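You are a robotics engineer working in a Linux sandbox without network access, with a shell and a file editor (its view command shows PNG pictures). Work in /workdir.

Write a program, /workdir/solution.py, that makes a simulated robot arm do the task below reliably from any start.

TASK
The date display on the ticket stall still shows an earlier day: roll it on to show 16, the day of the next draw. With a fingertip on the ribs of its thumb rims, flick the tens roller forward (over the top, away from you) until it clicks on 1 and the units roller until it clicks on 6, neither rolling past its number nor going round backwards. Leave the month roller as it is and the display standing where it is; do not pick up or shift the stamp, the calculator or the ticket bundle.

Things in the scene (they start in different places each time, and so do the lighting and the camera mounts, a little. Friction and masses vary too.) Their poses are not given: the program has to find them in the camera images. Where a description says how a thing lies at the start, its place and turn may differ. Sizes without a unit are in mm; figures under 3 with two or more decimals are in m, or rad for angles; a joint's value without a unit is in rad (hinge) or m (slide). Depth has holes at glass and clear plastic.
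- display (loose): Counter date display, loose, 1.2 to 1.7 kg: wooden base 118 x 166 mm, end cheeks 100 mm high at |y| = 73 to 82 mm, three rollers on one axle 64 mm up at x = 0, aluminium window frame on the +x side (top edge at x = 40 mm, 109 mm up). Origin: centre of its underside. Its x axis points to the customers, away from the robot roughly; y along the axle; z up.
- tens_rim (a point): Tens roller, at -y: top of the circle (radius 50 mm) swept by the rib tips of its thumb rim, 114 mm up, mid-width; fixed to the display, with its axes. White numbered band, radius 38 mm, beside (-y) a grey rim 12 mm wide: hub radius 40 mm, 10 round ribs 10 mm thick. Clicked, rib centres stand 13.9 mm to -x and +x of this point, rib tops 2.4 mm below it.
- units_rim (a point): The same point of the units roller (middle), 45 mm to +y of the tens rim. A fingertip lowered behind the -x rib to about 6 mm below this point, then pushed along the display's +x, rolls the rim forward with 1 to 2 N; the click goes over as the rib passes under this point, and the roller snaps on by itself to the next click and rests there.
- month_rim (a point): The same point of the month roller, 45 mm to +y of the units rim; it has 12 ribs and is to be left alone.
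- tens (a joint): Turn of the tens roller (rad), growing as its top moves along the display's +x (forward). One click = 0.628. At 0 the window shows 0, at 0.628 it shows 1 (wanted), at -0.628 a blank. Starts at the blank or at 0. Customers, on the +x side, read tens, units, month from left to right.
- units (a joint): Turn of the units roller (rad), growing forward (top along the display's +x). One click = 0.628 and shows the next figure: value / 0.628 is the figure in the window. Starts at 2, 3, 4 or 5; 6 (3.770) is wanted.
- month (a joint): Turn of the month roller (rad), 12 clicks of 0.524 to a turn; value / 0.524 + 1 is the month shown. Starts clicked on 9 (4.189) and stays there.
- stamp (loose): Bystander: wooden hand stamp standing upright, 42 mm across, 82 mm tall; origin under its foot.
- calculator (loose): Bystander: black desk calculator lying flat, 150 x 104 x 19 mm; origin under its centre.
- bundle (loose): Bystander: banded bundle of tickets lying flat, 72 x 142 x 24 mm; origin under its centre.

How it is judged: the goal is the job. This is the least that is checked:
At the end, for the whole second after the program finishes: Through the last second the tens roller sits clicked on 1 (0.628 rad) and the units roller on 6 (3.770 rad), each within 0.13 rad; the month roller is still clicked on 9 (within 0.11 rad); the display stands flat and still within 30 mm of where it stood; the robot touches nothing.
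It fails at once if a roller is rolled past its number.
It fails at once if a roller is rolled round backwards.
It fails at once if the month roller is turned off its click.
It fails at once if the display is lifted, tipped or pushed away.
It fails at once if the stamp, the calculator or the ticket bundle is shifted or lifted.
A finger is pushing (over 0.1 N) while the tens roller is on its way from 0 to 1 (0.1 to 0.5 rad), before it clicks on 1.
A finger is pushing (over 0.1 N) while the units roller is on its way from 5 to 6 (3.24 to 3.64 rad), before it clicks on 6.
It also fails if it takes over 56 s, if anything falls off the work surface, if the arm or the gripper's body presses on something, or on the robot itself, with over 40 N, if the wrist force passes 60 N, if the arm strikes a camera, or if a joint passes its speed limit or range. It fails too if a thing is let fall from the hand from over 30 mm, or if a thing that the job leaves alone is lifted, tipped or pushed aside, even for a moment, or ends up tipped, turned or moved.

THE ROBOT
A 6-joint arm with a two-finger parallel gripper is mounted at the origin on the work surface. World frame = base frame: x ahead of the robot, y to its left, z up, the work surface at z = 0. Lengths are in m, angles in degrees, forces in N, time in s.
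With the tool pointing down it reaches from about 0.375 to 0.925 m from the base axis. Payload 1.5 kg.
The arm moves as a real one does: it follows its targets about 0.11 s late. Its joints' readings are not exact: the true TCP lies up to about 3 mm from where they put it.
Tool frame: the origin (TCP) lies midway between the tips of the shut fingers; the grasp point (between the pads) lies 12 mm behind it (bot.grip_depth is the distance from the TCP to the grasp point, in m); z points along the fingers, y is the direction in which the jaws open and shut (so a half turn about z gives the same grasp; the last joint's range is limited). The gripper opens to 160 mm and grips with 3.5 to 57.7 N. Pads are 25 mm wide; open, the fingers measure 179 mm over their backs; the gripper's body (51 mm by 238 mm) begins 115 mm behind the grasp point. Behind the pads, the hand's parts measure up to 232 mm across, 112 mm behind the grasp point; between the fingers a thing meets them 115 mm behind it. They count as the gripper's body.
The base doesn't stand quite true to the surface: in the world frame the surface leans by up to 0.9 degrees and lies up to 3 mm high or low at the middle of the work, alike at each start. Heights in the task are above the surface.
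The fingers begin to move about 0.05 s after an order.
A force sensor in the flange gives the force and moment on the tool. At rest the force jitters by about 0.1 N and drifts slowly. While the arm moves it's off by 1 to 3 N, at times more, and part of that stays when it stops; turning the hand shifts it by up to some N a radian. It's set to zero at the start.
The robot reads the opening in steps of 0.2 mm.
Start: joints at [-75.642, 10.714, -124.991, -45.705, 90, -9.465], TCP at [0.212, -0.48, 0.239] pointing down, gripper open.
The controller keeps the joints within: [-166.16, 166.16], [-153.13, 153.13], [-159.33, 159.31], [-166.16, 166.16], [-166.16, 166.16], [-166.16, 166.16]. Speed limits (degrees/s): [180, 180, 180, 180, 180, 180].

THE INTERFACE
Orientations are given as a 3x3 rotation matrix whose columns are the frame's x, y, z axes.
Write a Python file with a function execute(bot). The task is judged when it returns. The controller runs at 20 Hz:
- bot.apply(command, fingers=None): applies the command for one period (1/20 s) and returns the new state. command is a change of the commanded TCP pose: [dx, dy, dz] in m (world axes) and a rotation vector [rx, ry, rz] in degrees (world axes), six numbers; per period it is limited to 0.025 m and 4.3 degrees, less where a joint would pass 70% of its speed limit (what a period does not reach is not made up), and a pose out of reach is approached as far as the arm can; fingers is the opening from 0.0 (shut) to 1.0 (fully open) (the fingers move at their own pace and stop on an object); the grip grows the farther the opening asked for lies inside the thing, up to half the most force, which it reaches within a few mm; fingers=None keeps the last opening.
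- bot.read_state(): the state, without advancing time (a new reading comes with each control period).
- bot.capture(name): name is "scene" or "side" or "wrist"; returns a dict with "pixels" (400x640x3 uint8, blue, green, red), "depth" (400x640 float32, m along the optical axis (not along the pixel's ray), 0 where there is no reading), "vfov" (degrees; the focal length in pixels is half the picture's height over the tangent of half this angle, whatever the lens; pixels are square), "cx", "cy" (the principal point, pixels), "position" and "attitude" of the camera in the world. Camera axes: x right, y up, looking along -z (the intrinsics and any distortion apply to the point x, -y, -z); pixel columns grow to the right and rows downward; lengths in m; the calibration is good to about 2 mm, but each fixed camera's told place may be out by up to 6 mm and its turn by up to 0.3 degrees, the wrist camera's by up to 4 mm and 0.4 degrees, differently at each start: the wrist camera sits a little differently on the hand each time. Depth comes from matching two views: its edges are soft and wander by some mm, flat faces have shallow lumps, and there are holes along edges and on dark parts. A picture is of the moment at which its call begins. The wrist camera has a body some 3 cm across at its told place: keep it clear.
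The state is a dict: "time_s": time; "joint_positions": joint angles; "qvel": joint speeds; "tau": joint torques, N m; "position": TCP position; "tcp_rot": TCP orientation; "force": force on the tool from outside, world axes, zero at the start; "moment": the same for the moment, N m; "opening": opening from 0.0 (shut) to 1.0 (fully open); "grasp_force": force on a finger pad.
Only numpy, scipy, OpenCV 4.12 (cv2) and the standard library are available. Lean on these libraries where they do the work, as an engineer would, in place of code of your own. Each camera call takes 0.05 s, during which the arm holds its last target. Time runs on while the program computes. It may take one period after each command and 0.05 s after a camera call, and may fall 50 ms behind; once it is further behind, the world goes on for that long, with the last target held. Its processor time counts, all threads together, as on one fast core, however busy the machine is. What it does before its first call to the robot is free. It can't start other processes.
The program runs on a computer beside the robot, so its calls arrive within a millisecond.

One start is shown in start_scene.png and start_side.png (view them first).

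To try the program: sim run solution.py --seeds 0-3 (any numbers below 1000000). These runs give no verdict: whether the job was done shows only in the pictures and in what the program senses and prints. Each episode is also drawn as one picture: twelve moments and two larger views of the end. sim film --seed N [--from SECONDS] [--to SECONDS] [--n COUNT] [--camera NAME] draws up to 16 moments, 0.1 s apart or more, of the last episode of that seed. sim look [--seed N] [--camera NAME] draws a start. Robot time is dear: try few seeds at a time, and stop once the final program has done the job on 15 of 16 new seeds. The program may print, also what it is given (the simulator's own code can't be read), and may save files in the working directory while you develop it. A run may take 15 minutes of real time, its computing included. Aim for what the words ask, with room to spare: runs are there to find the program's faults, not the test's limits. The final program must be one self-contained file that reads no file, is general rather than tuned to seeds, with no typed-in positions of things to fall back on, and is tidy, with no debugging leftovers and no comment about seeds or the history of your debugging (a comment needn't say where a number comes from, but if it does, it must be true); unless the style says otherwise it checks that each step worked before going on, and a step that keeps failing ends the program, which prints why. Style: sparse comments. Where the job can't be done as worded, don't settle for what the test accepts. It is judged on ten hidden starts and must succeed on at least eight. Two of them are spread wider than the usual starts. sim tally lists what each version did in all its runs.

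View /workdir/start_scene.png

View /workdir/start_side.png

```bash
cd /workdir; ls -la; sim --help; nproc; python3 -c "import numpy, scipy, cv2; print(numpy.__version__, scipy.__version__, cv2.__version__)"; python3 -c "import matplotlib"
```

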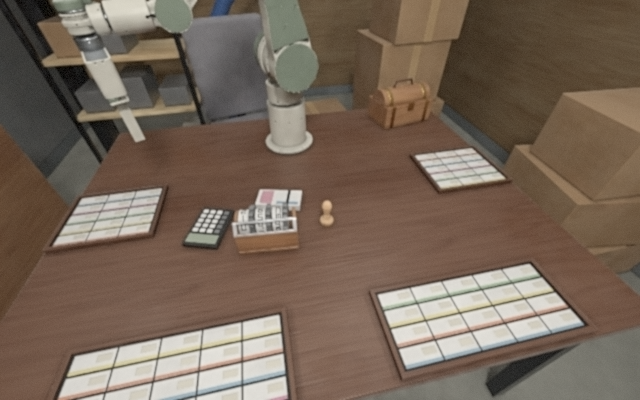

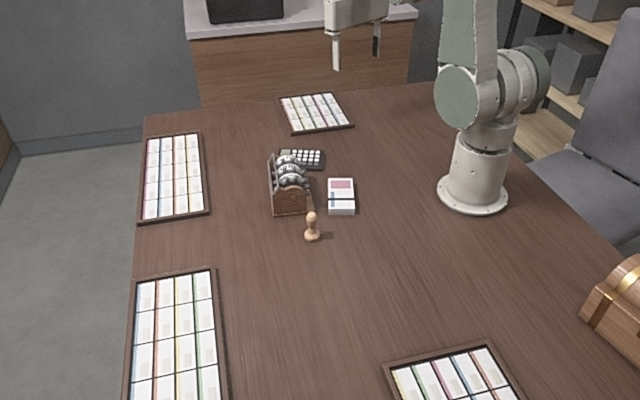

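```text
total 712
drwxr-xr-x  3 agent agent   4096 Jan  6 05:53 .
drwxr-xr-x 23 root  root    4096 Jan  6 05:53 ..
drwxr-xr-x  2 agent agent   4096 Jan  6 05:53 pics
-rw-r--r--  1 agent agent 350179 Jan  1  1970 start_scene.png
-rw-r--r--  1 agent agent 360874 Jan  1  1970 start_side.png
usage: sim [-h] {run,look,film,tally} ...

positional arguments:
  {run,look,film,tally}

options:
  -h, --help            show this help message and exit
4
2.3.5 1.16.1 4.12.0
Traceback (most recent call last):
  File "<string>", line 1, in <module>
    import matplotlib
ModuleNotFoundError: No module named 'matplotlib'
```

```bash
cd /workdir; sim run --help; sim look --help; sim film --help; sim tally; ls pics
```

```text
usage: sim run [-h] [--seeds SEEDS] [--film] program

positional arguments:
  program

options:
  -h, --help     show this help message and exit
  --seeds SEEDS
  --film
usage: sim look [-h] [--seed SEED] [--camera CAMERA]

options:
  -h, --help       show this help message and exit
  --seed SEED
  --camera CAMERA
usage: sim film [-h] [--seed SEED] [--from START] [--to STOP] [--n N]
                [--camera CAMERA]

options:
  -h, --help       show this help message and exit
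  --seed SEED
  --from START
  --to STOP
  --n N
  --camera CAMERA
no runs yet
```

```bash
cd /workdir; mkdir -p data; cat > ex1.py <<'E'
import numpy as np, pickle, cv2, time
from scipy.spatial.transform import Rotation as Ro
def execute(bot):
    s=bot.read_state(); print(s)
    D={}
    for n in ['scene','side','wrist']:
        D[n]=bot.capture(n); print(n,{k:v for k,v in D[n].items() if k not in('pixels','depth')})
    D['s0']=s
    p=np.array(s['position']);R=np.array(s['tcp_rot'])
    def go(q,Rq,T,f=None):
        nonlocal p,R
        n=int(T*20); p0=p.copy(); rv=Ro.from_matrix(Rq@R.T).as_rotvec(); u0=0
        for i in range(1,n+1):
            t=i/n;u=t*t*(3-2*t)
            bot.apply(list((q-p0)*(u-u0))+list(np.degrees(rv)*(u-u0)),f);u0=u
        p=np.array(q);R=Rq
        for i in range(8): s=bot.apply([0]*6)
        print(s['position'],s['joint_positions'],s['force'])
        return s
    R0=R.copy()
    D['s1']=go(np.array([.55,-.1,.32]),R0,3,0.0)
    for n in ['scene','side','wrist']:
        D[n+'1']=bot.capture(n); print(n,{k:v for k,v in D[n+'1'].items() if k not in('pixels','depth')})
    pickle.dump(D,open('data/ex1_%d.pkl'%(time.time()),'wb'))
E
sim run ex1.py --seeds 0; ls data pics
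```

```text
seed 0: ran (5.0 s)
  peaks (forces smoothed over 0.04 s; joint_speed as a share of its limit): {'wrist_N': 0.93, 'joint_speed': 0.17}
  printed:
    {'time_s': 0.0, 'joint_positions': array([ -75.63939097,   11.02298998, -125.44514777,  -45.37178818,
             90.00626248,   -9.46765205]), 'qvel': array([ 0.0700515 , -0.08982276, -0.07332084, -0.11800651, -0.15353396,
            0.01714328]), 'tau': array([-3.51608183e-01, -3.16265519e+01,  1.94147635e+01, -5.13137785e+00,
           -3.46653685e-02,  2.36414884e-02]), 'position': array([ 0.21054228, -0.47416223,  0.23109874]), 'tcp_rot': array([[ 0.40395185, -0.91476848, -0.00463974],
           [-0.91458591, -0.40396538,  0.018563  ],
           [-0.01885514, -0.00325512, -0.99981693]]), 'force': array([0., 0., 0.]), 'moment': array([-4.84563439e-05, -6.81796240e-04,  4.12425636e-04]), 'grasp_force': 0.0, 'opening': 1.0003000750187547}
    scene {'vfov': 70.5801027389773, 'cx': 320.23035924024884, 'cy': 197.1330125747093, 'position': array([ 1.07991318, -0.09882512,  0.66633774]), 'attitude': array([[ 0.18809512, -0.66216038,  0.72537153],
           [ 0.98211691,  0.12067187, -0.14451528],
           [ 0.00816035,  0.73958227,  0.6730167 ]])}
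    side {'vfov': 47.44791645343316, 'cx': 319.0681812980786, 'cy': 205.0722171554941, 'position': array([0.65253117, 0.88083146, 0.84932386]), 'attitude': array([[-0.97401223, -0.15733292,  0.16293105],
           [ 0.22617575, -0.6374282 ,  0.73656624],
           [-0.01202927,  0.75427558,  0.65644775]])}
    wrist {'vfov': 50.73682039758461, 'cx': 328.8348617171811, 'cy': 207.3826447616189, 'position': array([ 0.24929979, -0.54645066,  0.42860751]), 'attitude': array([[-0.91472601,  0.39045777,  0.10401475],
           [-0.40405034, -0.88102294, -0.24605265],
           [-0.00443379, -0.26709795,  0.96365919]])}
    [ 0.55128747 -0.10633068  0.32728672] [ -19.75884705    7.13307834 -110.3787585   -27.49476736   89.99355224
       46.44857259] [-0.32642473  0.01867225 -0.41130206]
    scene {'vfov': 70.5801027389773, 'cx': 320.23035924024884, 'cy': 197.1330125747093, 'position': array([ 1.07991318, -0.09882512,  0.66633774]), 'attitude': array([[ 0.18809512, -0.66216038,  0.72537153],
           [ 0.98211691,  0.12067187, -0.14451528],
           [ 0.00816035,  0.73958227,  0.6730167 ]])}
    side {'vfov': 47.44791645343316, 'cx': 319.0681812980786, 'cy': 205.0722171554941, 'position': array([0.65253117, 0.88083146, 0.84932386]), 'attitude': array([[-0.97401223, -0.15733292,  0.16293105],
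           [ 0.22617575, -0.6374282 ,  0.73656624],
           [-0.01202927,  0.75427558,  0.65644775]])}
    wrist {'vfov': 50.73682039758461, 'cx': 328.8348617171811, 'cy': 207.3826447616189, 'position': array([ 0.58920245, -0.17506705,  0.5266579 ]), 'attitude': array([[-9.14952988e-01,  3.91129618e-01,  9.93914047e-02],
           [-4.03559414e-01, -8.86211921e-01, -2.27526327e-01],
           [-9.10437931e-04, -2.48286230e-01,  9.68686285e-01]])}
seed 0 drawn, picture: /workdir/pics/film_1_0.png
1 run
data:
ex1_1799214838.pkl

pics:
film_1_0.png
```

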